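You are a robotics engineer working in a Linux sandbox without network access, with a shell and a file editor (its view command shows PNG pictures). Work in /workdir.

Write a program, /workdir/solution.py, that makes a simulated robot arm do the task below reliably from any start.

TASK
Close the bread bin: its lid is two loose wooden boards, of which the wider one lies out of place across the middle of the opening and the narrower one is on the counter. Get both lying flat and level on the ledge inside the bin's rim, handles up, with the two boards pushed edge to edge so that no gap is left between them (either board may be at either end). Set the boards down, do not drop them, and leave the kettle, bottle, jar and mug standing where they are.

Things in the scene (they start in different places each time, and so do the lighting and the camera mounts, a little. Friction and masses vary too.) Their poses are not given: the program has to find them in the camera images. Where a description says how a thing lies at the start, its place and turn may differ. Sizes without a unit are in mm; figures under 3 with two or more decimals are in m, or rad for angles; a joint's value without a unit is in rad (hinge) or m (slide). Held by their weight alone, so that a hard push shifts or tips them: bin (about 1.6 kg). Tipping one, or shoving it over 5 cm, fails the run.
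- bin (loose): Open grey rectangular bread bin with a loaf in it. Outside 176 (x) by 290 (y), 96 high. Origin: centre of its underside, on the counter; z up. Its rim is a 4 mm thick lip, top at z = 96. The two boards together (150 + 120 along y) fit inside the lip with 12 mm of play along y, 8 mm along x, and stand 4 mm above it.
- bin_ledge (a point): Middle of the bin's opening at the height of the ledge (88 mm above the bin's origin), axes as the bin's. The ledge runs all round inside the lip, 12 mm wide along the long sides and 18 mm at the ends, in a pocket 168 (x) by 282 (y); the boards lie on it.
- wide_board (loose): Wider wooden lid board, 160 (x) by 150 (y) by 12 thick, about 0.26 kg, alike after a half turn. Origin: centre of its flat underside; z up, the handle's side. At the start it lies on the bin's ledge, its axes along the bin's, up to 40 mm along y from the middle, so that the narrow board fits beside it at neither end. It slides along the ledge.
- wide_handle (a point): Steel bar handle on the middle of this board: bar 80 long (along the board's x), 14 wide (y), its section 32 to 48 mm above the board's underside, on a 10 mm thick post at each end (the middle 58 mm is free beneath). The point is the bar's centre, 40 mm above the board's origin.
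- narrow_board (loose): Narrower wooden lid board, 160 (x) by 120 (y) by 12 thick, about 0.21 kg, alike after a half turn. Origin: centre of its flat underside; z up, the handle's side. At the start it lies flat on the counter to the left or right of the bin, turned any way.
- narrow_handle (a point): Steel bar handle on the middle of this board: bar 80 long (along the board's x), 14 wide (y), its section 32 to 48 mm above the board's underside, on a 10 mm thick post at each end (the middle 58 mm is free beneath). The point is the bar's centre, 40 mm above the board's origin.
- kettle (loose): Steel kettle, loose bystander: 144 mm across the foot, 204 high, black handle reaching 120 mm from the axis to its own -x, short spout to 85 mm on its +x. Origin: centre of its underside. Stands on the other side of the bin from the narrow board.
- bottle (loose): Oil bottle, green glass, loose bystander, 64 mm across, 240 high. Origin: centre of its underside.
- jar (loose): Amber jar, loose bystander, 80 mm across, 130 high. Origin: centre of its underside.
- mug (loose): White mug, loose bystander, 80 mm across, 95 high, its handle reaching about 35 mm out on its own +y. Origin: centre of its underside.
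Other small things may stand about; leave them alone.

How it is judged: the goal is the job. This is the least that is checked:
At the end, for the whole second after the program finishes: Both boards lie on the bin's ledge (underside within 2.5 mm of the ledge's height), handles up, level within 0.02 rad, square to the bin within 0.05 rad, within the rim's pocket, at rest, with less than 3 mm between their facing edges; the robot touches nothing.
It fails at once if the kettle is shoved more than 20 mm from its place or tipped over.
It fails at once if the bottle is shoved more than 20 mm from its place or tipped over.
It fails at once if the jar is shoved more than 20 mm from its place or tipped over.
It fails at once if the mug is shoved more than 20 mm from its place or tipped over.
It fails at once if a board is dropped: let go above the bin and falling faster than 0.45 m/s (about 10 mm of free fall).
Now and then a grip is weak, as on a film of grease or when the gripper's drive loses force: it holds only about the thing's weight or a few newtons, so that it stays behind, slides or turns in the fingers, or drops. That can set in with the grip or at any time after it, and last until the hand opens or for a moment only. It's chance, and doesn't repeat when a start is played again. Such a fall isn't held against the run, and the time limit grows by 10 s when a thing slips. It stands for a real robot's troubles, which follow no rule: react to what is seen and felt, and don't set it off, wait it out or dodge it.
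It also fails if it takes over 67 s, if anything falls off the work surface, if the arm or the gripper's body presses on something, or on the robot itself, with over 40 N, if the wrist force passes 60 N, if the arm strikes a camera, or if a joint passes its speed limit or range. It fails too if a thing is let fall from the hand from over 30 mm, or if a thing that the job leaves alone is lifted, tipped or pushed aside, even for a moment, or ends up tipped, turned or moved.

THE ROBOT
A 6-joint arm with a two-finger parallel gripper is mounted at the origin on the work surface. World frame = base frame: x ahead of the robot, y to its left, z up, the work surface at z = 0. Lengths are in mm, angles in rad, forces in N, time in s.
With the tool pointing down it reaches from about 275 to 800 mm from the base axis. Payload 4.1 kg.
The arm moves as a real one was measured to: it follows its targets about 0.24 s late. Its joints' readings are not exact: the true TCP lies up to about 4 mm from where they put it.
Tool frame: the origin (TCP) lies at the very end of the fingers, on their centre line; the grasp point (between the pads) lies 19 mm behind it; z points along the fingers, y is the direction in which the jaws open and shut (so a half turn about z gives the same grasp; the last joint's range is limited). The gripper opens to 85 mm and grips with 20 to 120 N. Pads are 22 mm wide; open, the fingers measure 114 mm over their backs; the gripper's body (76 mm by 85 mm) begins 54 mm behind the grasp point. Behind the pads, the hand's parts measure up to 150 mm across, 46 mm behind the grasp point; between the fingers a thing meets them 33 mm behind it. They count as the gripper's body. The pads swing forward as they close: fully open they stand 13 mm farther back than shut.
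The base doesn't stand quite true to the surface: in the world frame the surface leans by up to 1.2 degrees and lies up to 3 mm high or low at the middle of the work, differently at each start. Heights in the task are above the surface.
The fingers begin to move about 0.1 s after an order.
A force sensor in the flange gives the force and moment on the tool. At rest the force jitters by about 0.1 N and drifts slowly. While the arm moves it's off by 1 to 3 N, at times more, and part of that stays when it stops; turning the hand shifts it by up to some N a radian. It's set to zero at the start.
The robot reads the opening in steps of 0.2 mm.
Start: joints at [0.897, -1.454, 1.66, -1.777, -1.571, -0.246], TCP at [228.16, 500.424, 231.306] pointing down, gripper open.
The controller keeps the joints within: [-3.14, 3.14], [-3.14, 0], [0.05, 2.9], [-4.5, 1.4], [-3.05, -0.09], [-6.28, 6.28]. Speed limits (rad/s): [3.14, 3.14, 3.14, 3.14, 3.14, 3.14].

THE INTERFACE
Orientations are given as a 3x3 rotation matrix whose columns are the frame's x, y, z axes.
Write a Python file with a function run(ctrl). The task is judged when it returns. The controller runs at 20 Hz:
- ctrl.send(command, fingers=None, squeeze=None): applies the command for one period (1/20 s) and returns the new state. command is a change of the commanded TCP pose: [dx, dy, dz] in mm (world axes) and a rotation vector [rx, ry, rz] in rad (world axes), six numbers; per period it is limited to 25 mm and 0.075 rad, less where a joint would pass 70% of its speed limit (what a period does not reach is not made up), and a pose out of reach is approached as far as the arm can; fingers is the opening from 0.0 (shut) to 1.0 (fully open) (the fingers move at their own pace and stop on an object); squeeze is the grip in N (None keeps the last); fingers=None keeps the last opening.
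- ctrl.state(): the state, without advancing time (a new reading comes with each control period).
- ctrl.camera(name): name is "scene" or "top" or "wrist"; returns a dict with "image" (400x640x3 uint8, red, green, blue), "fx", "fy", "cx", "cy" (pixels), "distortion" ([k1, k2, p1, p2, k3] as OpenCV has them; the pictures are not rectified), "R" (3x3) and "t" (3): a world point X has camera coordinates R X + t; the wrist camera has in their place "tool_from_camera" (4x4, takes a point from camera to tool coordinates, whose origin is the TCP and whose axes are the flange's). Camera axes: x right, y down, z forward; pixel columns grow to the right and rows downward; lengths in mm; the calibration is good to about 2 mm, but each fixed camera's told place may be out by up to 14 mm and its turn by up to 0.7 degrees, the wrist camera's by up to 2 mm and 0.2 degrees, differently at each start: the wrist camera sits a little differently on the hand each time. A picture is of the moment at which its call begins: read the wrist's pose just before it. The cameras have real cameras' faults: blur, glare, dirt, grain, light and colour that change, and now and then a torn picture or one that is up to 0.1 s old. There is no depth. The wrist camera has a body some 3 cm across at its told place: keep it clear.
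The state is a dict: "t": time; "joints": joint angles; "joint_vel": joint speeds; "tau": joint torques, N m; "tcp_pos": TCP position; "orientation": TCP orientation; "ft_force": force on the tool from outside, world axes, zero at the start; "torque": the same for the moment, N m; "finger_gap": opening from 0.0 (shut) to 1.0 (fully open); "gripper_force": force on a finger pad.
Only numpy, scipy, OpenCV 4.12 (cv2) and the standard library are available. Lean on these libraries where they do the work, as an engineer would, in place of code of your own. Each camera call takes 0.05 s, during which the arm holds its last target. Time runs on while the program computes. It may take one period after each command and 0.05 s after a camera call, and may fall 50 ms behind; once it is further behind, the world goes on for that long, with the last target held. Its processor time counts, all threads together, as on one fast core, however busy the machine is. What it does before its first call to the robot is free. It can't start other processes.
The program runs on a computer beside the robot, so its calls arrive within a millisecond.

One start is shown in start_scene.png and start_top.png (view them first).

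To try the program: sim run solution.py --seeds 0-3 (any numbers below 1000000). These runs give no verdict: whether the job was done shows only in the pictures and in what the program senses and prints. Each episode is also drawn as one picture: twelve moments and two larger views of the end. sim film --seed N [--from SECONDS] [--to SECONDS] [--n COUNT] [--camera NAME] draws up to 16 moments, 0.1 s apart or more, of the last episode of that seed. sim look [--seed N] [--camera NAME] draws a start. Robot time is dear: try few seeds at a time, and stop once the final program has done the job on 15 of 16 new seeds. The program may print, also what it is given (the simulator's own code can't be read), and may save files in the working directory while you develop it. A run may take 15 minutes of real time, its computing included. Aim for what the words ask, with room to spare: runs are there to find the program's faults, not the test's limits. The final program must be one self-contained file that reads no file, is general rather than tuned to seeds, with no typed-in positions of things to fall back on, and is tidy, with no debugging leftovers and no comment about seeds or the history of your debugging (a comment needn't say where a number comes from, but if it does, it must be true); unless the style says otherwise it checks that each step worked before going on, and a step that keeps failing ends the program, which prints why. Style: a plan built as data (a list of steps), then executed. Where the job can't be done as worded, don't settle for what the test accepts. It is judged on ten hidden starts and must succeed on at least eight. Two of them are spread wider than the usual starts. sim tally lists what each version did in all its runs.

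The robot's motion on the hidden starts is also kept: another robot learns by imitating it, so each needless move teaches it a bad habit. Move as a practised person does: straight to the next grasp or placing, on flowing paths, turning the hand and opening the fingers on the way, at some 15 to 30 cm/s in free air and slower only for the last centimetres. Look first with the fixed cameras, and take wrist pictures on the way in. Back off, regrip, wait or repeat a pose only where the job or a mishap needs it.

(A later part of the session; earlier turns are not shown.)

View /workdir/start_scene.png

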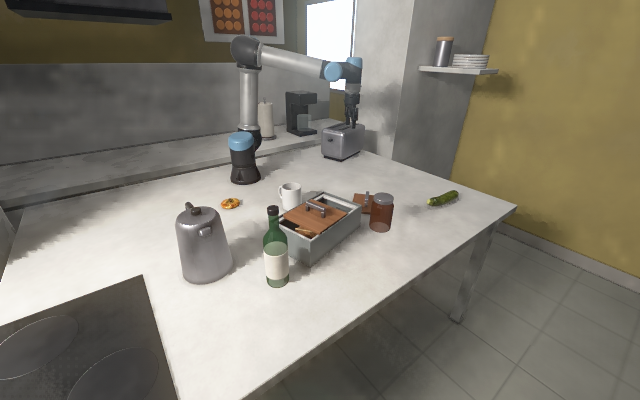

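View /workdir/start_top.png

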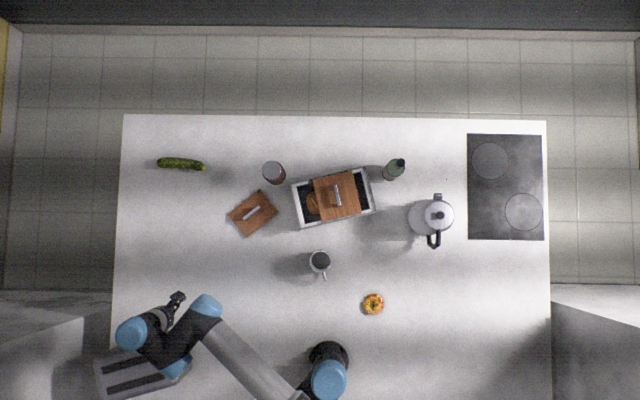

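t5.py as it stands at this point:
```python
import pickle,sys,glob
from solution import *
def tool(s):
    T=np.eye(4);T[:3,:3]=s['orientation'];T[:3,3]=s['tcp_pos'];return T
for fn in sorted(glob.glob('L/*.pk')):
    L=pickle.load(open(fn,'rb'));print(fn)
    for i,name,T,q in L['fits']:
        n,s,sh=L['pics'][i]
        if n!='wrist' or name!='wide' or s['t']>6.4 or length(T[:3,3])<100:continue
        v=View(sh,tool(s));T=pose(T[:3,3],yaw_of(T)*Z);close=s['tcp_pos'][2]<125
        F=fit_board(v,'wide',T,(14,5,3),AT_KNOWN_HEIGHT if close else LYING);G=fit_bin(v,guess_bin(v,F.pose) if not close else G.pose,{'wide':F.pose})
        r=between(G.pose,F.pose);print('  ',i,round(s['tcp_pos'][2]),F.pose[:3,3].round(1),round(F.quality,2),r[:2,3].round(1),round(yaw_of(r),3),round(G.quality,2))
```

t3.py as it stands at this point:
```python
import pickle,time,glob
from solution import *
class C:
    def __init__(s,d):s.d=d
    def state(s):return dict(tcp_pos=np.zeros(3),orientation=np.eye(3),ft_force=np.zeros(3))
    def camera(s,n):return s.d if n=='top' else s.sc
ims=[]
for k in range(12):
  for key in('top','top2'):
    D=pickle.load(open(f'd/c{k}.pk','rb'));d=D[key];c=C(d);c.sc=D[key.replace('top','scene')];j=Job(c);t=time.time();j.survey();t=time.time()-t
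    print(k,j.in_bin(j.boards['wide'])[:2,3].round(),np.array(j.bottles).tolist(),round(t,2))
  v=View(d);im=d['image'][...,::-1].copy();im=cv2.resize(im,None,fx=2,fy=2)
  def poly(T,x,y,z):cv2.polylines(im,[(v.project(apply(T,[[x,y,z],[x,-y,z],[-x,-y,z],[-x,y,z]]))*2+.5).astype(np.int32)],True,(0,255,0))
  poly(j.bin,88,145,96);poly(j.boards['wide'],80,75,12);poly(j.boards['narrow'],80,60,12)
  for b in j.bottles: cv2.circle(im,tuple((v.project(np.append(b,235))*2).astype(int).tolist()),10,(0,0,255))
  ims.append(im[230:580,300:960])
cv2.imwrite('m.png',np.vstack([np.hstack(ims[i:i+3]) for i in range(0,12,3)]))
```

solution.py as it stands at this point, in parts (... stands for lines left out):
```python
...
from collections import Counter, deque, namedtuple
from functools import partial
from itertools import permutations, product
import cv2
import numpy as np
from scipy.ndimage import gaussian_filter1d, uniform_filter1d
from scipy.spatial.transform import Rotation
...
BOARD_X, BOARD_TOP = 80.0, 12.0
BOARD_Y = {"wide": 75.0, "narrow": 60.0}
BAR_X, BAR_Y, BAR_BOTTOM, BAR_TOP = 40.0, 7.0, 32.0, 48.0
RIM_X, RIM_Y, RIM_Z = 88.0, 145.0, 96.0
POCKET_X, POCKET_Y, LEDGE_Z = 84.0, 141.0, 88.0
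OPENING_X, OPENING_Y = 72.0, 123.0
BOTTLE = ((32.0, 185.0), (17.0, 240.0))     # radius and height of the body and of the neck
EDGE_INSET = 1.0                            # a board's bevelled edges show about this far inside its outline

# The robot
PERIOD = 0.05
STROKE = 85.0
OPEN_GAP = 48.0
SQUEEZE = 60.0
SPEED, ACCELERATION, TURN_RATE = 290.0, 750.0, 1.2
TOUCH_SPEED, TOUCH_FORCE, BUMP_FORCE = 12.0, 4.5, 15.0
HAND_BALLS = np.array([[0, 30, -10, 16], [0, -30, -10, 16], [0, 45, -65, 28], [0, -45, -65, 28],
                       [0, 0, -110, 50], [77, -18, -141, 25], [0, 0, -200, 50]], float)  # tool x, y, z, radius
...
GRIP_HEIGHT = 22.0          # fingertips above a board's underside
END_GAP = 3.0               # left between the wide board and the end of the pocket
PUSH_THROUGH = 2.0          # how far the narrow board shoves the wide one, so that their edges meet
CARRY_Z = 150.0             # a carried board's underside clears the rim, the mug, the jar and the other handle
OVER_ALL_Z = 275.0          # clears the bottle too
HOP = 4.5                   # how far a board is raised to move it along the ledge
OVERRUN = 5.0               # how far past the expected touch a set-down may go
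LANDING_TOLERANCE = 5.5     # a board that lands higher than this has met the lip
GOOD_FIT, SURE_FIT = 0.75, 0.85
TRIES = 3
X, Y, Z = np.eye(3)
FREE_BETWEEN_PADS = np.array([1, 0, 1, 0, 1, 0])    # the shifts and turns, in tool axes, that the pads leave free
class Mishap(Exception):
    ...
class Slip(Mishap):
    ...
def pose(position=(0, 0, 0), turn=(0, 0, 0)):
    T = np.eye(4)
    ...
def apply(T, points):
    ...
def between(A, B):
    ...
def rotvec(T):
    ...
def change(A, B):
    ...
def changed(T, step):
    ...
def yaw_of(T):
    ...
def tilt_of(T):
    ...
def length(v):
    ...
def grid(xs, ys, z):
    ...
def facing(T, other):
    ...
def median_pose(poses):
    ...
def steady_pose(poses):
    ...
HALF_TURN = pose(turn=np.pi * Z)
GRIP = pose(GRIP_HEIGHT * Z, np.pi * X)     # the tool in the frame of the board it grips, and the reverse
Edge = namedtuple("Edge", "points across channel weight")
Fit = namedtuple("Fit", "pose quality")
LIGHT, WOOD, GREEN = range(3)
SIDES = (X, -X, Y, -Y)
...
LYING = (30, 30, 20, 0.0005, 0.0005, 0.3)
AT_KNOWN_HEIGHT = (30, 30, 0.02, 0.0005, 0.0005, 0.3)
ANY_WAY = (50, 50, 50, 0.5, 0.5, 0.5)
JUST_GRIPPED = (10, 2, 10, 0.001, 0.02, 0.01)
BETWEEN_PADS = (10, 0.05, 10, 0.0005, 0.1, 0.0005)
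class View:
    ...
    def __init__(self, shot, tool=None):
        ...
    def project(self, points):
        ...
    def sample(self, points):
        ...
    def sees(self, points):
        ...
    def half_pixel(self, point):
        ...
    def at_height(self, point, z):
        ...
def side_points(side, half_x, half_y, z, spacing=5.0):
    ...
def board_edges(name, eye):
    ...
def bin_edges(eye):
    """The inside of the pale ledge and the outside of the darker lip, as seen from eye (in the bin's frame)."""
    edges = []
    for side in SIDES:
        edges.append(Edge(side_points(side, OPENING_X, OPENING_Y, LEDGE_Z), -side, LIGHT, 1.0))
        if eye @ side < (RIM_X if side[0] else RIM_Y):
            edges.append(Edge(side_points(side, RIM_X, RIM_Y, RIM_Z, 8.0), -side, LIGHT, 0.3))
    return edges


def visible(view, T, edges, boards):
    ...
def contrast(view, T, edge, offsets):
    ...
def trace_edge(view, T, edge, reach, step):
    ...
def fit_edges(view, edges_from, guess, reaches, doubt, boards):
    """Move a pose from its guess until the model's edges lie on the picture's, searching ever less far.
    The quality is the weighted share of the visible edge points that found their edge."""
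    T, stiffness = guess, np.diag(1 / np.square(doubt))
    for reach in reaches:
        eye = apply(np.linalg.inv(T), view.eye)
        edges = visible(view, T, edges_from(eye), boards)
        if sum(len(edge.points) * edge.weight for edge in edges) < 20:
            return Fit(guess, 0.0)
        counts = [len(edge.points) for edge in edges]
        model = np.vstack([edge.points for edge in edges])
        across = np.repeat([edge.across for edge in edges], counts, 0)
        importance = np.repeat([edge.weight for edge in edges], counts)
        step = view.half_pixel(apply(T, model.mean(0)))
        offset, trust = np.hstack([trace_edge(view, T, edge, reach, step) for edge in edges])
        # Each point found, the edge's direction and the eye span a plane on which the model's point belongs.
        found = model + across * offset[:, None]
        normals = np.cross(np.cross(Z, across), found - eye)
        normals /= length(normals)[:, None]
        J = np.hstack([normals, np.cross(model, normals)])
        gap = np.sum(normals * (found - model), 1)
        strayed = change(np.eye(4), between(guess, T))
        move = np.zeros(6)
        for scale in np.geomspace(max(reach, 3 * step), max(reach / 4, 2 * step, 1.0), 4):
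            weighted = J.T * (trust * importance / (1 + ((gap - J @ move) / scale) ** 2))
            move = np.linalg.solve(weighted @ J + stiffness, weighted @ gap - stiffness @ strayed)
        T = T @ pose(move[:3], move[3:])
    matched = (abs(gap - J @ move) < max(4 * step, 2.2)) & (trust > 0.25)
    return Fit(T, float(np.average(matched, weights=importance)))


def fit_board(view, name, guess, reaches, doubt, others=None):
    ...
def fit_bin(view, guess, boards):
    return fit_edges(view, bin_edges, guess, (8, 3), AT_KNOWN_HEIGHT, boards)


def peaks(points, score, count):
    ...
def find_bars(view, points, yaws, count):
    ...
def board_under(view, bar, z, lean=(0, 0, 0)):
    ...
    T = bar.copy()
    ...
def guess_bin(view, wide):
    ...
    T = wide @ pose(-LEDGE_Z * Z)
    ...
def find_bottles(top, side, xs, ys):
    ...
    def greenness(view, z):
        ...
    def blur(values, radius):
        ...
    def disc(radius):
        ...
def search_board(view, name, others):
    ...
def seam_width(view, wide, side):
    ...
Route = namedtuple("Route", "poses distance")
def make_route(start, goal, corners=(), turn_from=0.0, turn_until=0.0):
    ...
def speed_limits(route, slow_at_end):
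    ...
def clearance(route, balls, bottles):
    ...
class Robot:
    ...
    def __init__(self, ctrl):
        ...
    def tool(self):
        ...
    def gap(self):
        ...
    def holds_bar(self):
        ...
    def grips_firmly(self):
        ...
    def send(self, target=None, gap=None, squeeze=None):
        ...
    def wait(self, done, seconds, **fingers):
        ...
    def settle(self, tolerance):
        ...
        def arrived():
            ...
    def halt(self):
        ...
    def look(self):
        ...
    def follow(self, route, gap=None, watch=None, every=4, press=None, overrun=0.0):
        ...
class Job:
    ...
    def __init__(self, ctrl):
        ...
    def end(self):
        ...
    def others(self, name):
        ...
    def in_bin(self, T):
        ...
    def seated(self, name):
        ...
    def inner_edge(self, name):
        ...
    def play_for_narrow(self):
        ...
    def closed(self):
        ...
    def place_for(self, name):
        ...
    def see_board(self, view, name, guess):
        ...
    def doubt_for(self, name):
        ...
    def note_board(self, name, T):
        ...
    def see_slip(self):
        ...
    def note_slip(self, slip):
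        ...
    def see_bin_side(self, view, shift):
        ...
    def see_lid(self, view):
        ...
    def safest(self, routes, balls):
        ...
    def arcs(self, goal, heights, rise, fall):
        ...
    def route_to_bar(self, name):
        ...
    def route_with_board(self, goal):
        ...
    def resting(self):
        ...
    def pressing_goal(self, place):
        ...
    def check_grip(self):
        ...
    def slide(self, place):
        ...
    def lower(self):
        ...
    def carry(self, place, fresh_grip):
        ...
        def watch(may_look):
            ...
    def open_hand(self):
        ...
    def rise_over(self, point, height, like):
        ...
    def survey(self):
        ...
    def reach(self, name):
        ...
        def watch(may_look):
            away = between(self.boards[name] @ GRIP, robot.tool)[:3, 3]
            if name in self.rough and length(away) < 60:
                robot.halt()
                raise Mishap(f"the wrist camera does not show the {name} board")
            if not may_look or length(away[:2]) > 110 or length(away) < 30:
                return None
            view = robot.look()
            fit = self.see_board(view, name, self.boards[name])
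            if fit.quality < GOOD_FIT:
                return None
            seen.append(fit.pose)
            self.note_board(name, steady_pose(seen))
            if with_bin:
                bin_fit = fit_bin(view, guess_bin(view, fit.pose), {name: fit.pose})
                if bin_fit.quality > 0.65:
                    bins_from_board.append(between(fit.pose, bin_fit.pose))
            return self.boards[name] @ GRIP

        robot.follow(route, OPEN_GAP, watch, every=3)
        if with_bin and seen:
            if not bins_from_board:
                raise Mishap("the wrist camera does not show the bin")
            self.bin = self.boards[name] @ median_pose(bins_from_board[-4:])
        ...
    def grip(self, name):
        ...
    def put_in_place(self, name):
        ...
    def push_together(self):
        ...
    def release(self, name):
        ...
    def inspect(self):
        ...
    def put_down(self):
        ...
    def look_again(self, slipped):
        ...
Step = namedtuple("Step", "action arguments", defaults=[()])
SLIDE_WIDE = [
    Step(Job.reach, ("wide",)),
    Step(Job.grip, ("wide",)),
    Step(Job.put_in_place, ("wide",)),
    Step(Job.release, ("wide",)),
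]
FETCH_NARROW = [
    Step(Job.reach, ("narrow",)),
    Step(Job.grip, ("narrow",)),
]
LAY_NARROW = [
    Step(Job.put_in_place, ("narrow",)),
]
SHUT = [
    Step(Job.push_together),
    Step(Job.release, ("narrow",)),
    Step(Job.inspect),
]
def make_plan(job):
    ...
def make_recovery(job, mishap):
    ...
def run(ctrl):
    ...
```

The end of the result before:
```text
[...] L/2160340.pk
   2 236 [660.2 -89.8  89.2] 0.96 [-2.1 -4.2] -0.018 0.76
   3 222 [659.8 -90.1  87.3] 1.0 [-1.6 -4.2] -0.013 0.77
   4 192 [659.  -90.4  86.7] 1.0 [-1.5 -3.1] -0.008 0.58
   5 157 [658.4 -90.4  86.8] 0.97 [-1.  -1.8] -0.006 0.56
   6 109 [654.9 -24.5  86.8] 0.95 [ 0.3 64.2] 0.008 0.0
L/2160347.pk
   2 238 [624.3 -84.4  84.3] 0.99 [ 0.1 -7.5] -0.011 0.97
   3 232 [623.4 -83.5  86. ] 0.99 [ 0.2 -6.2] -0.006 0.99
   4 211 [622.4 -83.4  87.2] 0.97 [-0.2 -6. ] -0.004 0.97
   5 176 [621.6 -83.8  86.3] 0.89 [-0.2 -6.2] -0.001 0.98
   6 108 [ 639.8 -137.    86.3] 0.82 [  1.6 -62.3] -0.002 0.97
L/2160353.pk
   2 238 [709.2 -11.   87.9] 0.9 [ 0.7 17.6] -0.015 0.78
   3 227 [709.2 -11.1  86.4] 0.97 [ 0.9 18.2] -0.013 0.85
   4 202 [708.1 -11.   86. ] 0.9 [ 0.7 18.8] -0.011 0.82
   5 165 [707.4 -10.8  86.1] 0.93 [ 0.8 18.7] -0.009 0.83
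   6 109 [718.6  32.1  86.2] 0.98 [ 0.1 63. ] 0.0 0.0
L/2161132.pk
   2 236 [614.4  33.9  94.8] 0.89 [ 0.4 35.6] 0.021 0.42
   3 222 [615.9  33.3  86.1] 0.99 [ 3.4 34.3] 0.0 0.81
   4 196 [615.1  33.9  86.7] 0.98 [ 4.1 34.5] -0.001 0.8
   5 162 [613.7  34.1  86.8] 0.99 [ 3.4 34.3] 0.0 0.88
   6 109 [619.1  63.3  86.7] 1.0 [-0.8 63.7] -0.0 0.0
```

```bash
cd /workdir; cat > t6.py <<'E'
import pickle,sys,glob
from solution import *
def tool(s):
    T=np.eye(4);T[:3,:3]=s['orientation'];T[:3,3]=s['tcp_pos'];return T
ims=[]
for fn,j in(('2160340',3),('2160340',4),('2158165',5),('2161132',4)):
    L=pickle.load(open(f'L/{fn}.pk','rb'))
    T=[f[2] for f in L['fits'] if f[0]==j and f[1]=='wide'][0]
    n,s,sh=L['pics'][j];v=View(sh,tool(s));T=pose(T[:3,3],yaw_of(T)*Z)
    F=fit_board(v,'wide',T,(14,5,3),LYING);G=fit_bin(v,guess_bin(v,F.pose),{'wide':F.pose})
    im=cv2.resize(sh['image'][...,::-1].copy(),None,fx=1.5,fy=1.5)
    for e in visible(v,G.pose,bin_edges(apply(np.linalg.inv(G.pose),v.eye)),{'wide':F.pose}):
        o,t=trace_edge(v,G.pose,e,3,.35);print(fn,e.across,e.weight,len(o),np.median(o).round(1),np.median(t).round(1))
        for p in v.project(apply(G.pose,e.points)):cv2.circle(im,tuple(((p+.5)*1.5-.5).round().astype(int).tolist()),1,(0,0,255),-1)
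    ims.append(im)
cv2.imwrite('m.png',np.vstack([np.hstack(ims[:2]),np.hstack(ims[2:])]))
E
python t6.py
```

View /workdir/m.png

```text
2160340 [-1. -0. -0.] 1.0 15 -0.1 1.0
2160340 [-1. -0. -0.] 0.3 36 -2.3 1.0
2160340 [1. 0. 0.] 1.0 9 -0.5 1.0
2160340 [1. 0. 0.] 0.3 6 0.0 1.0
2160340 [-0. -1. -0.] 1.0 28 1.1 1.0
2160340 [-0. -1. -0.] 0.3 22 3.5 0.9
2160340 [0. 1. 0.] 1.0 28 1.9 1.0
2160340 [0. 1. 0.] 0.3 21 2.9 1.0
2160340 [-1. -0. -0.] 1.0 16 0.1 1.0
2160340 [-1. -0. -0.] 0.3 36 -2.8 1.0
2160340 [-0. -1. -0.] 1.0 28 0.6 1.0
2160340 [-0. -1. -0.] 0.3 22 2.7 1.0
2160340 [0. 1. 0.] 1.0 25 3.2 1.0
2160340 [0. 1. 0.] 0.3 19 3.7 0.6
2158165 [-1. -0. -0.] 1.0 15 -0.2 1.0
2158165 [-1. -0. -0.] 0.3 36 0.3 1.0
2158165 [-0. -1. -0.] 1.0 28 0.7 1.0
2158165 [-0. -1. -0.] 0.3 22 3.3 1.0
2158165 [0. 1. 0.] 1.0 27 3.2 1.0
2158165 [0. 1. 0.] 0.3 20 3.8 0.0
2161132 [-1. -0. -0.] 1.0 15 -0.0 1.0
2161132 [-1. -0. -0.] 0.3 15 3.6 1.0
2161132 [-0. -1. -0.] 1.0 25 1.0 1.0
2161132 [-0. -1. -0.] 0.3 20 0.3 0.0
2161132 [0. 1. 0.] 1.0 27 0.9 1.0
2161132 [0. 1. 0.] 0.3 18 3.5 1.0
```

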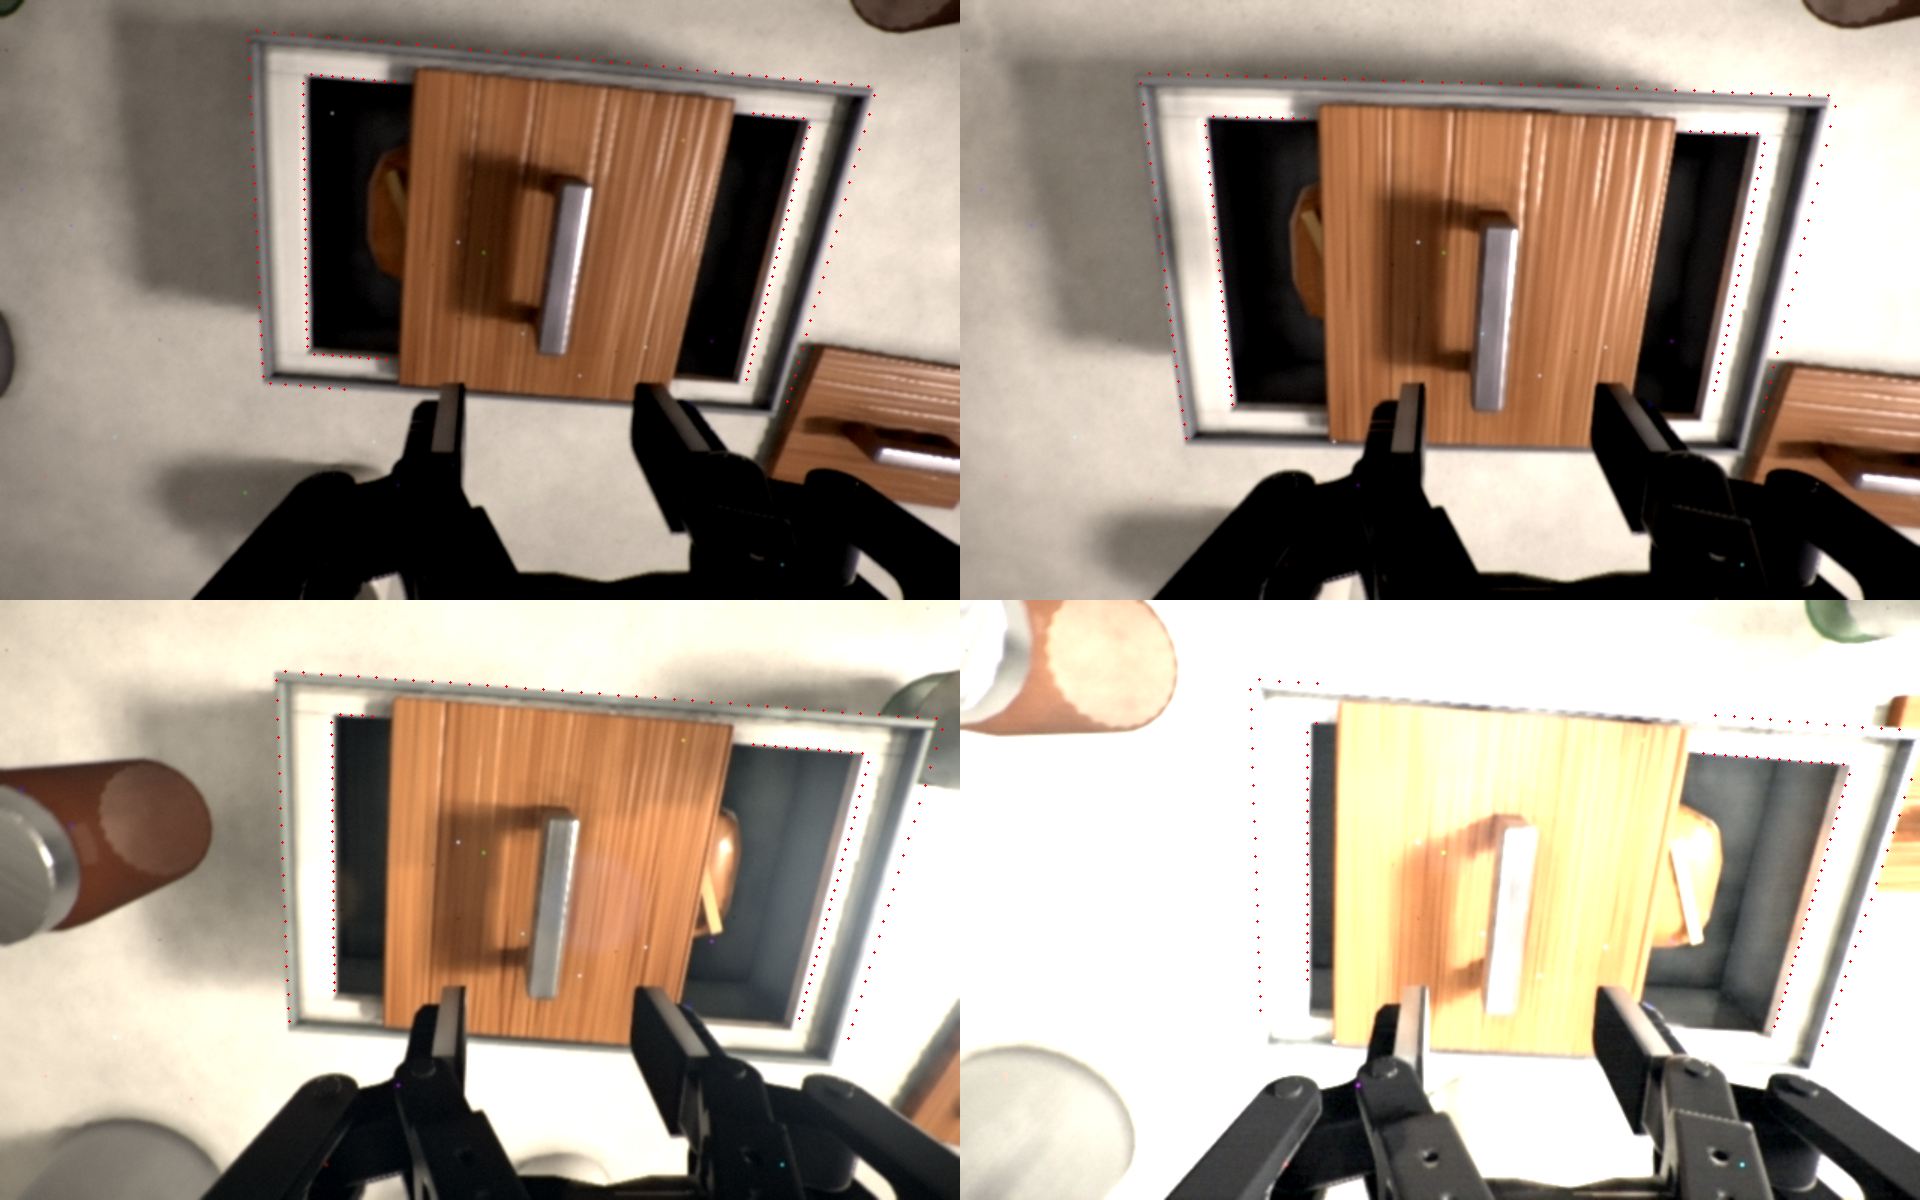

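```bash
cd /workdir; python - <<'E'
s=open('solution.py').read()
def rep(a,b):
    global s
    assert s.count(a)==1,(s.count(a),a)
    s=s.replace(a,b)
rep('''    return fit_edges(view, bin_edges, guess, (8, 3), AT_KNOWN_HEIGHT, boards)
''','''    """Fit the bin at its guess's height. Glare changes its apparent size, so its distance may give a little
    in the fit and is put right afterwards."""
    fit = fit_edges(view, bin_edges, guess, (8, 3), NEAR_KNOWN_HEIGHT, boards)
    ledge = apply(fit.pose, LEDGE_Z * Z)
    return Fit(pose(view.at_height(ledge, guess[2, 3] + LEDGE_Z) - ledge) @ fit.pose, fit.quality)
''')
rep('ANY_WAY = ','NEAR_KNOWN_HEIGHT = (30, 30, 1, 0.0005, 0.0005, 0.3)\nANY_WAY = ')
rep('''        edges.append(Edge(side_points(side, OPENING_X, OPENING_Y, LEDGE_Z), -side, LIGHT, 1.0))
''','''        inner = side_points(side, OPENING_X - EDGE_INSET, OPENING_Y - EDGE_INSET, LEDGE_Z)
        edges.append(Edge(inner, -side, LIGHT, 1.0))
''')
rep('''            edges.append(Edge(side_points(side, RIM_X, RIM_Y, RIM_Z, 8.0), -side, LIGHT, 0.3))
''','''            outer = side_points(side, RIM_X - EDGE_INSET, RIM_Y - EDGE_INSET, RIM_Z, 8.0)
            edges.append(Edge(outer, -side, LIGHT, 0.2))
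''')
rep("# a board's bevelled edges show about this far inside its outline","# outlines show about this far inside their true place")
rep("for edge in edges) < 20:","for edge in edges) < 15:")
rep("median_pose(bins_from_board[-4:])","median_pose(bins_from_board[-5:])")
open('solution.py','w').write(s)
E
python t5.py; python t3.py | cut -c1-70 | awk 'NR%2'
```

```text
L/2157890.pk
   2 238 [624.4 -84.4  84.8] 0.99 [ 0.2 -7.2] -0.012 0.98
   3 232 [623.5 -83.5  86.1] 0.99 [-0.  -6.3] -0.006 0.97
   4 213 [622.5 -83.3  87.2] 0.97 [-0.9 -5.9] -0.004 0.99
   5 179 [621.8 -83.8  86.1] 0.91 [-0.7 -6.2] -0.002 0.99
   7 110 [ 641.3 -137.6   86.1] 0.84 [  2.  -63.6] 0.001 0.98
L/2158030.pk
   2 238 [612.1  32.7  87.4] 0.81 [-1.9 31.7] 0.011 0.89
   3 236 [614.6  34.   95.5] 0.88 [-0.7 30.8] 0.008 0.89
   4 224 [615.9  33.5  86.3] 0.99 [ 3.  34.2] -0.002 0.89
   5 197 [614.9  34.   86.8] 0.98 [ 2.8 34.4] -0.001 0.91
   6 162 [613.9  34.2  87.1] 0.99 [ 2.9 34.4] -0.003 0.91
   8 112 [622.6  55.8  88.1] 0.56 [ 4.4 57.6] -0.002 0.0
L/2158165.pk
   2 239 [707.4 -12.8  82.7] 0.91 [-0.2 16.2] -0.02 0.91
   3 237 [709.4 -10.9  87.8] 0.99 [ 0.4 17.4] -0.009 0.89
   4 226 [709.3 -11.1  86.3] 0.91 [-0.3 18.2] -0.01 0.87
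   5 201 [708.2 -11.   86.1] 0.94 [-0.8 18.4] -0.01 0.9
   6 166 [707.4 -10.6  85.8] 1.0 [-0.7 19.1] -0.011 0.96
   9 102 [717.2  29.   85.3] 0.95 [-2.  59.8] -0.004 0.0
L/2160340.pk
   2 236 [660.2 -89.8  89.2] 0.96 [-2.7 -5. ] -0.012 0.84
   3 222 [659.8 -90.1  87.3] 1.0 [-2.6 -4.5] -0.012 0.81
   4 192 [659.  -90.4  86.7] 1.0 [-2.9 -4.3] -0.008 0.89
   5 157 [658.4 -90.4  86.8] 0.97 [-2.9 -4.1] -0.006 0.9
   6 109 [654.9 -24.5  86.8] 0.95 [-1.6 61.9] 0.008 0.0
L/2160347.pk
   2 238 [624.3 -84.4  84.3] 0.99 [ 0.3 -7. ] -0.009 1.0
   3 232 [623.4 -83.5  86. ] 0.99 [ 0.  -6.2] -0.005 0.99
   4 211 [622.4 -83.4  87.2] 0.97 [-0.9 -6. ] -0.004 0.99
   5 176 [621.6 -83.8  86.3] 0.89 [-0.7 -6.2] -0.001 0.99
   6 108 [ 639.8 -137.    86.3] 0.82 [  0.8 -62.6] 0.0 0.98
L/2160353.pk
   2 238 [709.2 -11.   87.9] 0.9 [ 1.4 17.2] -0.013 0.95
   3 227 [709.2 -11.1  86.4] 0.97 [-0.4 18. ] -0.01 0.86
   4 202 [708.1 -11.   86. ] 0.9 [-0.6 18.3] -0.011 0.91
   5 165 [707.4 -10.8  86.1] 0.93 [-0.7 18.5] -0.009 0.96
   6 109 [718.6  32.1  86.2] 0.98 [-1.5 62.9] -0.0 0.0
L/2161132.pk
   2 236 [614.4  33.9  94.8] 0.89 [-0.7 31. ] 0.011 0.89
   3 222 [615.9  33.3  86.1] 0.99 [ 2.6 34.1] -0.001 0.9
   4 196 [615.1  33.9  86.7] 0.98 [ 2.1 32.5] -0.002 0.91
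   5 162 [613.7  34.1  86.8] 0.99 [ 2.8 34.2] -0.001 0.92
   6 109 [619.1  63.3  86.7] 1.0 [-1.4 63.7] -0.001 0.0
0 [ 2. 33.] [[700.0, -205.0]] 0.36
1 [-0. -7.] [[790.0, 155.0]] 0.37
2 [-2. -6.] [[750.0, 245.0]] 0.35
3 [ 1. 19.] [[730.0, -255.0]] 0.38
4 [  1. -10.] [[780.0, 195.0]] 0.34
5 [-0. 31.] [[690.0, -265.0]] 0.38
6 [ -1. -10.] [[695.0, -200.0], [725.0, 550.0]] 0.37
7 [ 2. -8.] [[715.0, -265.0]] 0.35
8 [ 1. 12.] [[765.0, -285.0]] 0.33
9 [ 1. 33.] [[770.0, 245.0], [735.0, 585.0]] 0.34
10 [-1. 35.] [[710.0, 225.0]] 0.36
11 [ -0. -30.] [[775.0, -255.0]] 0.35
```

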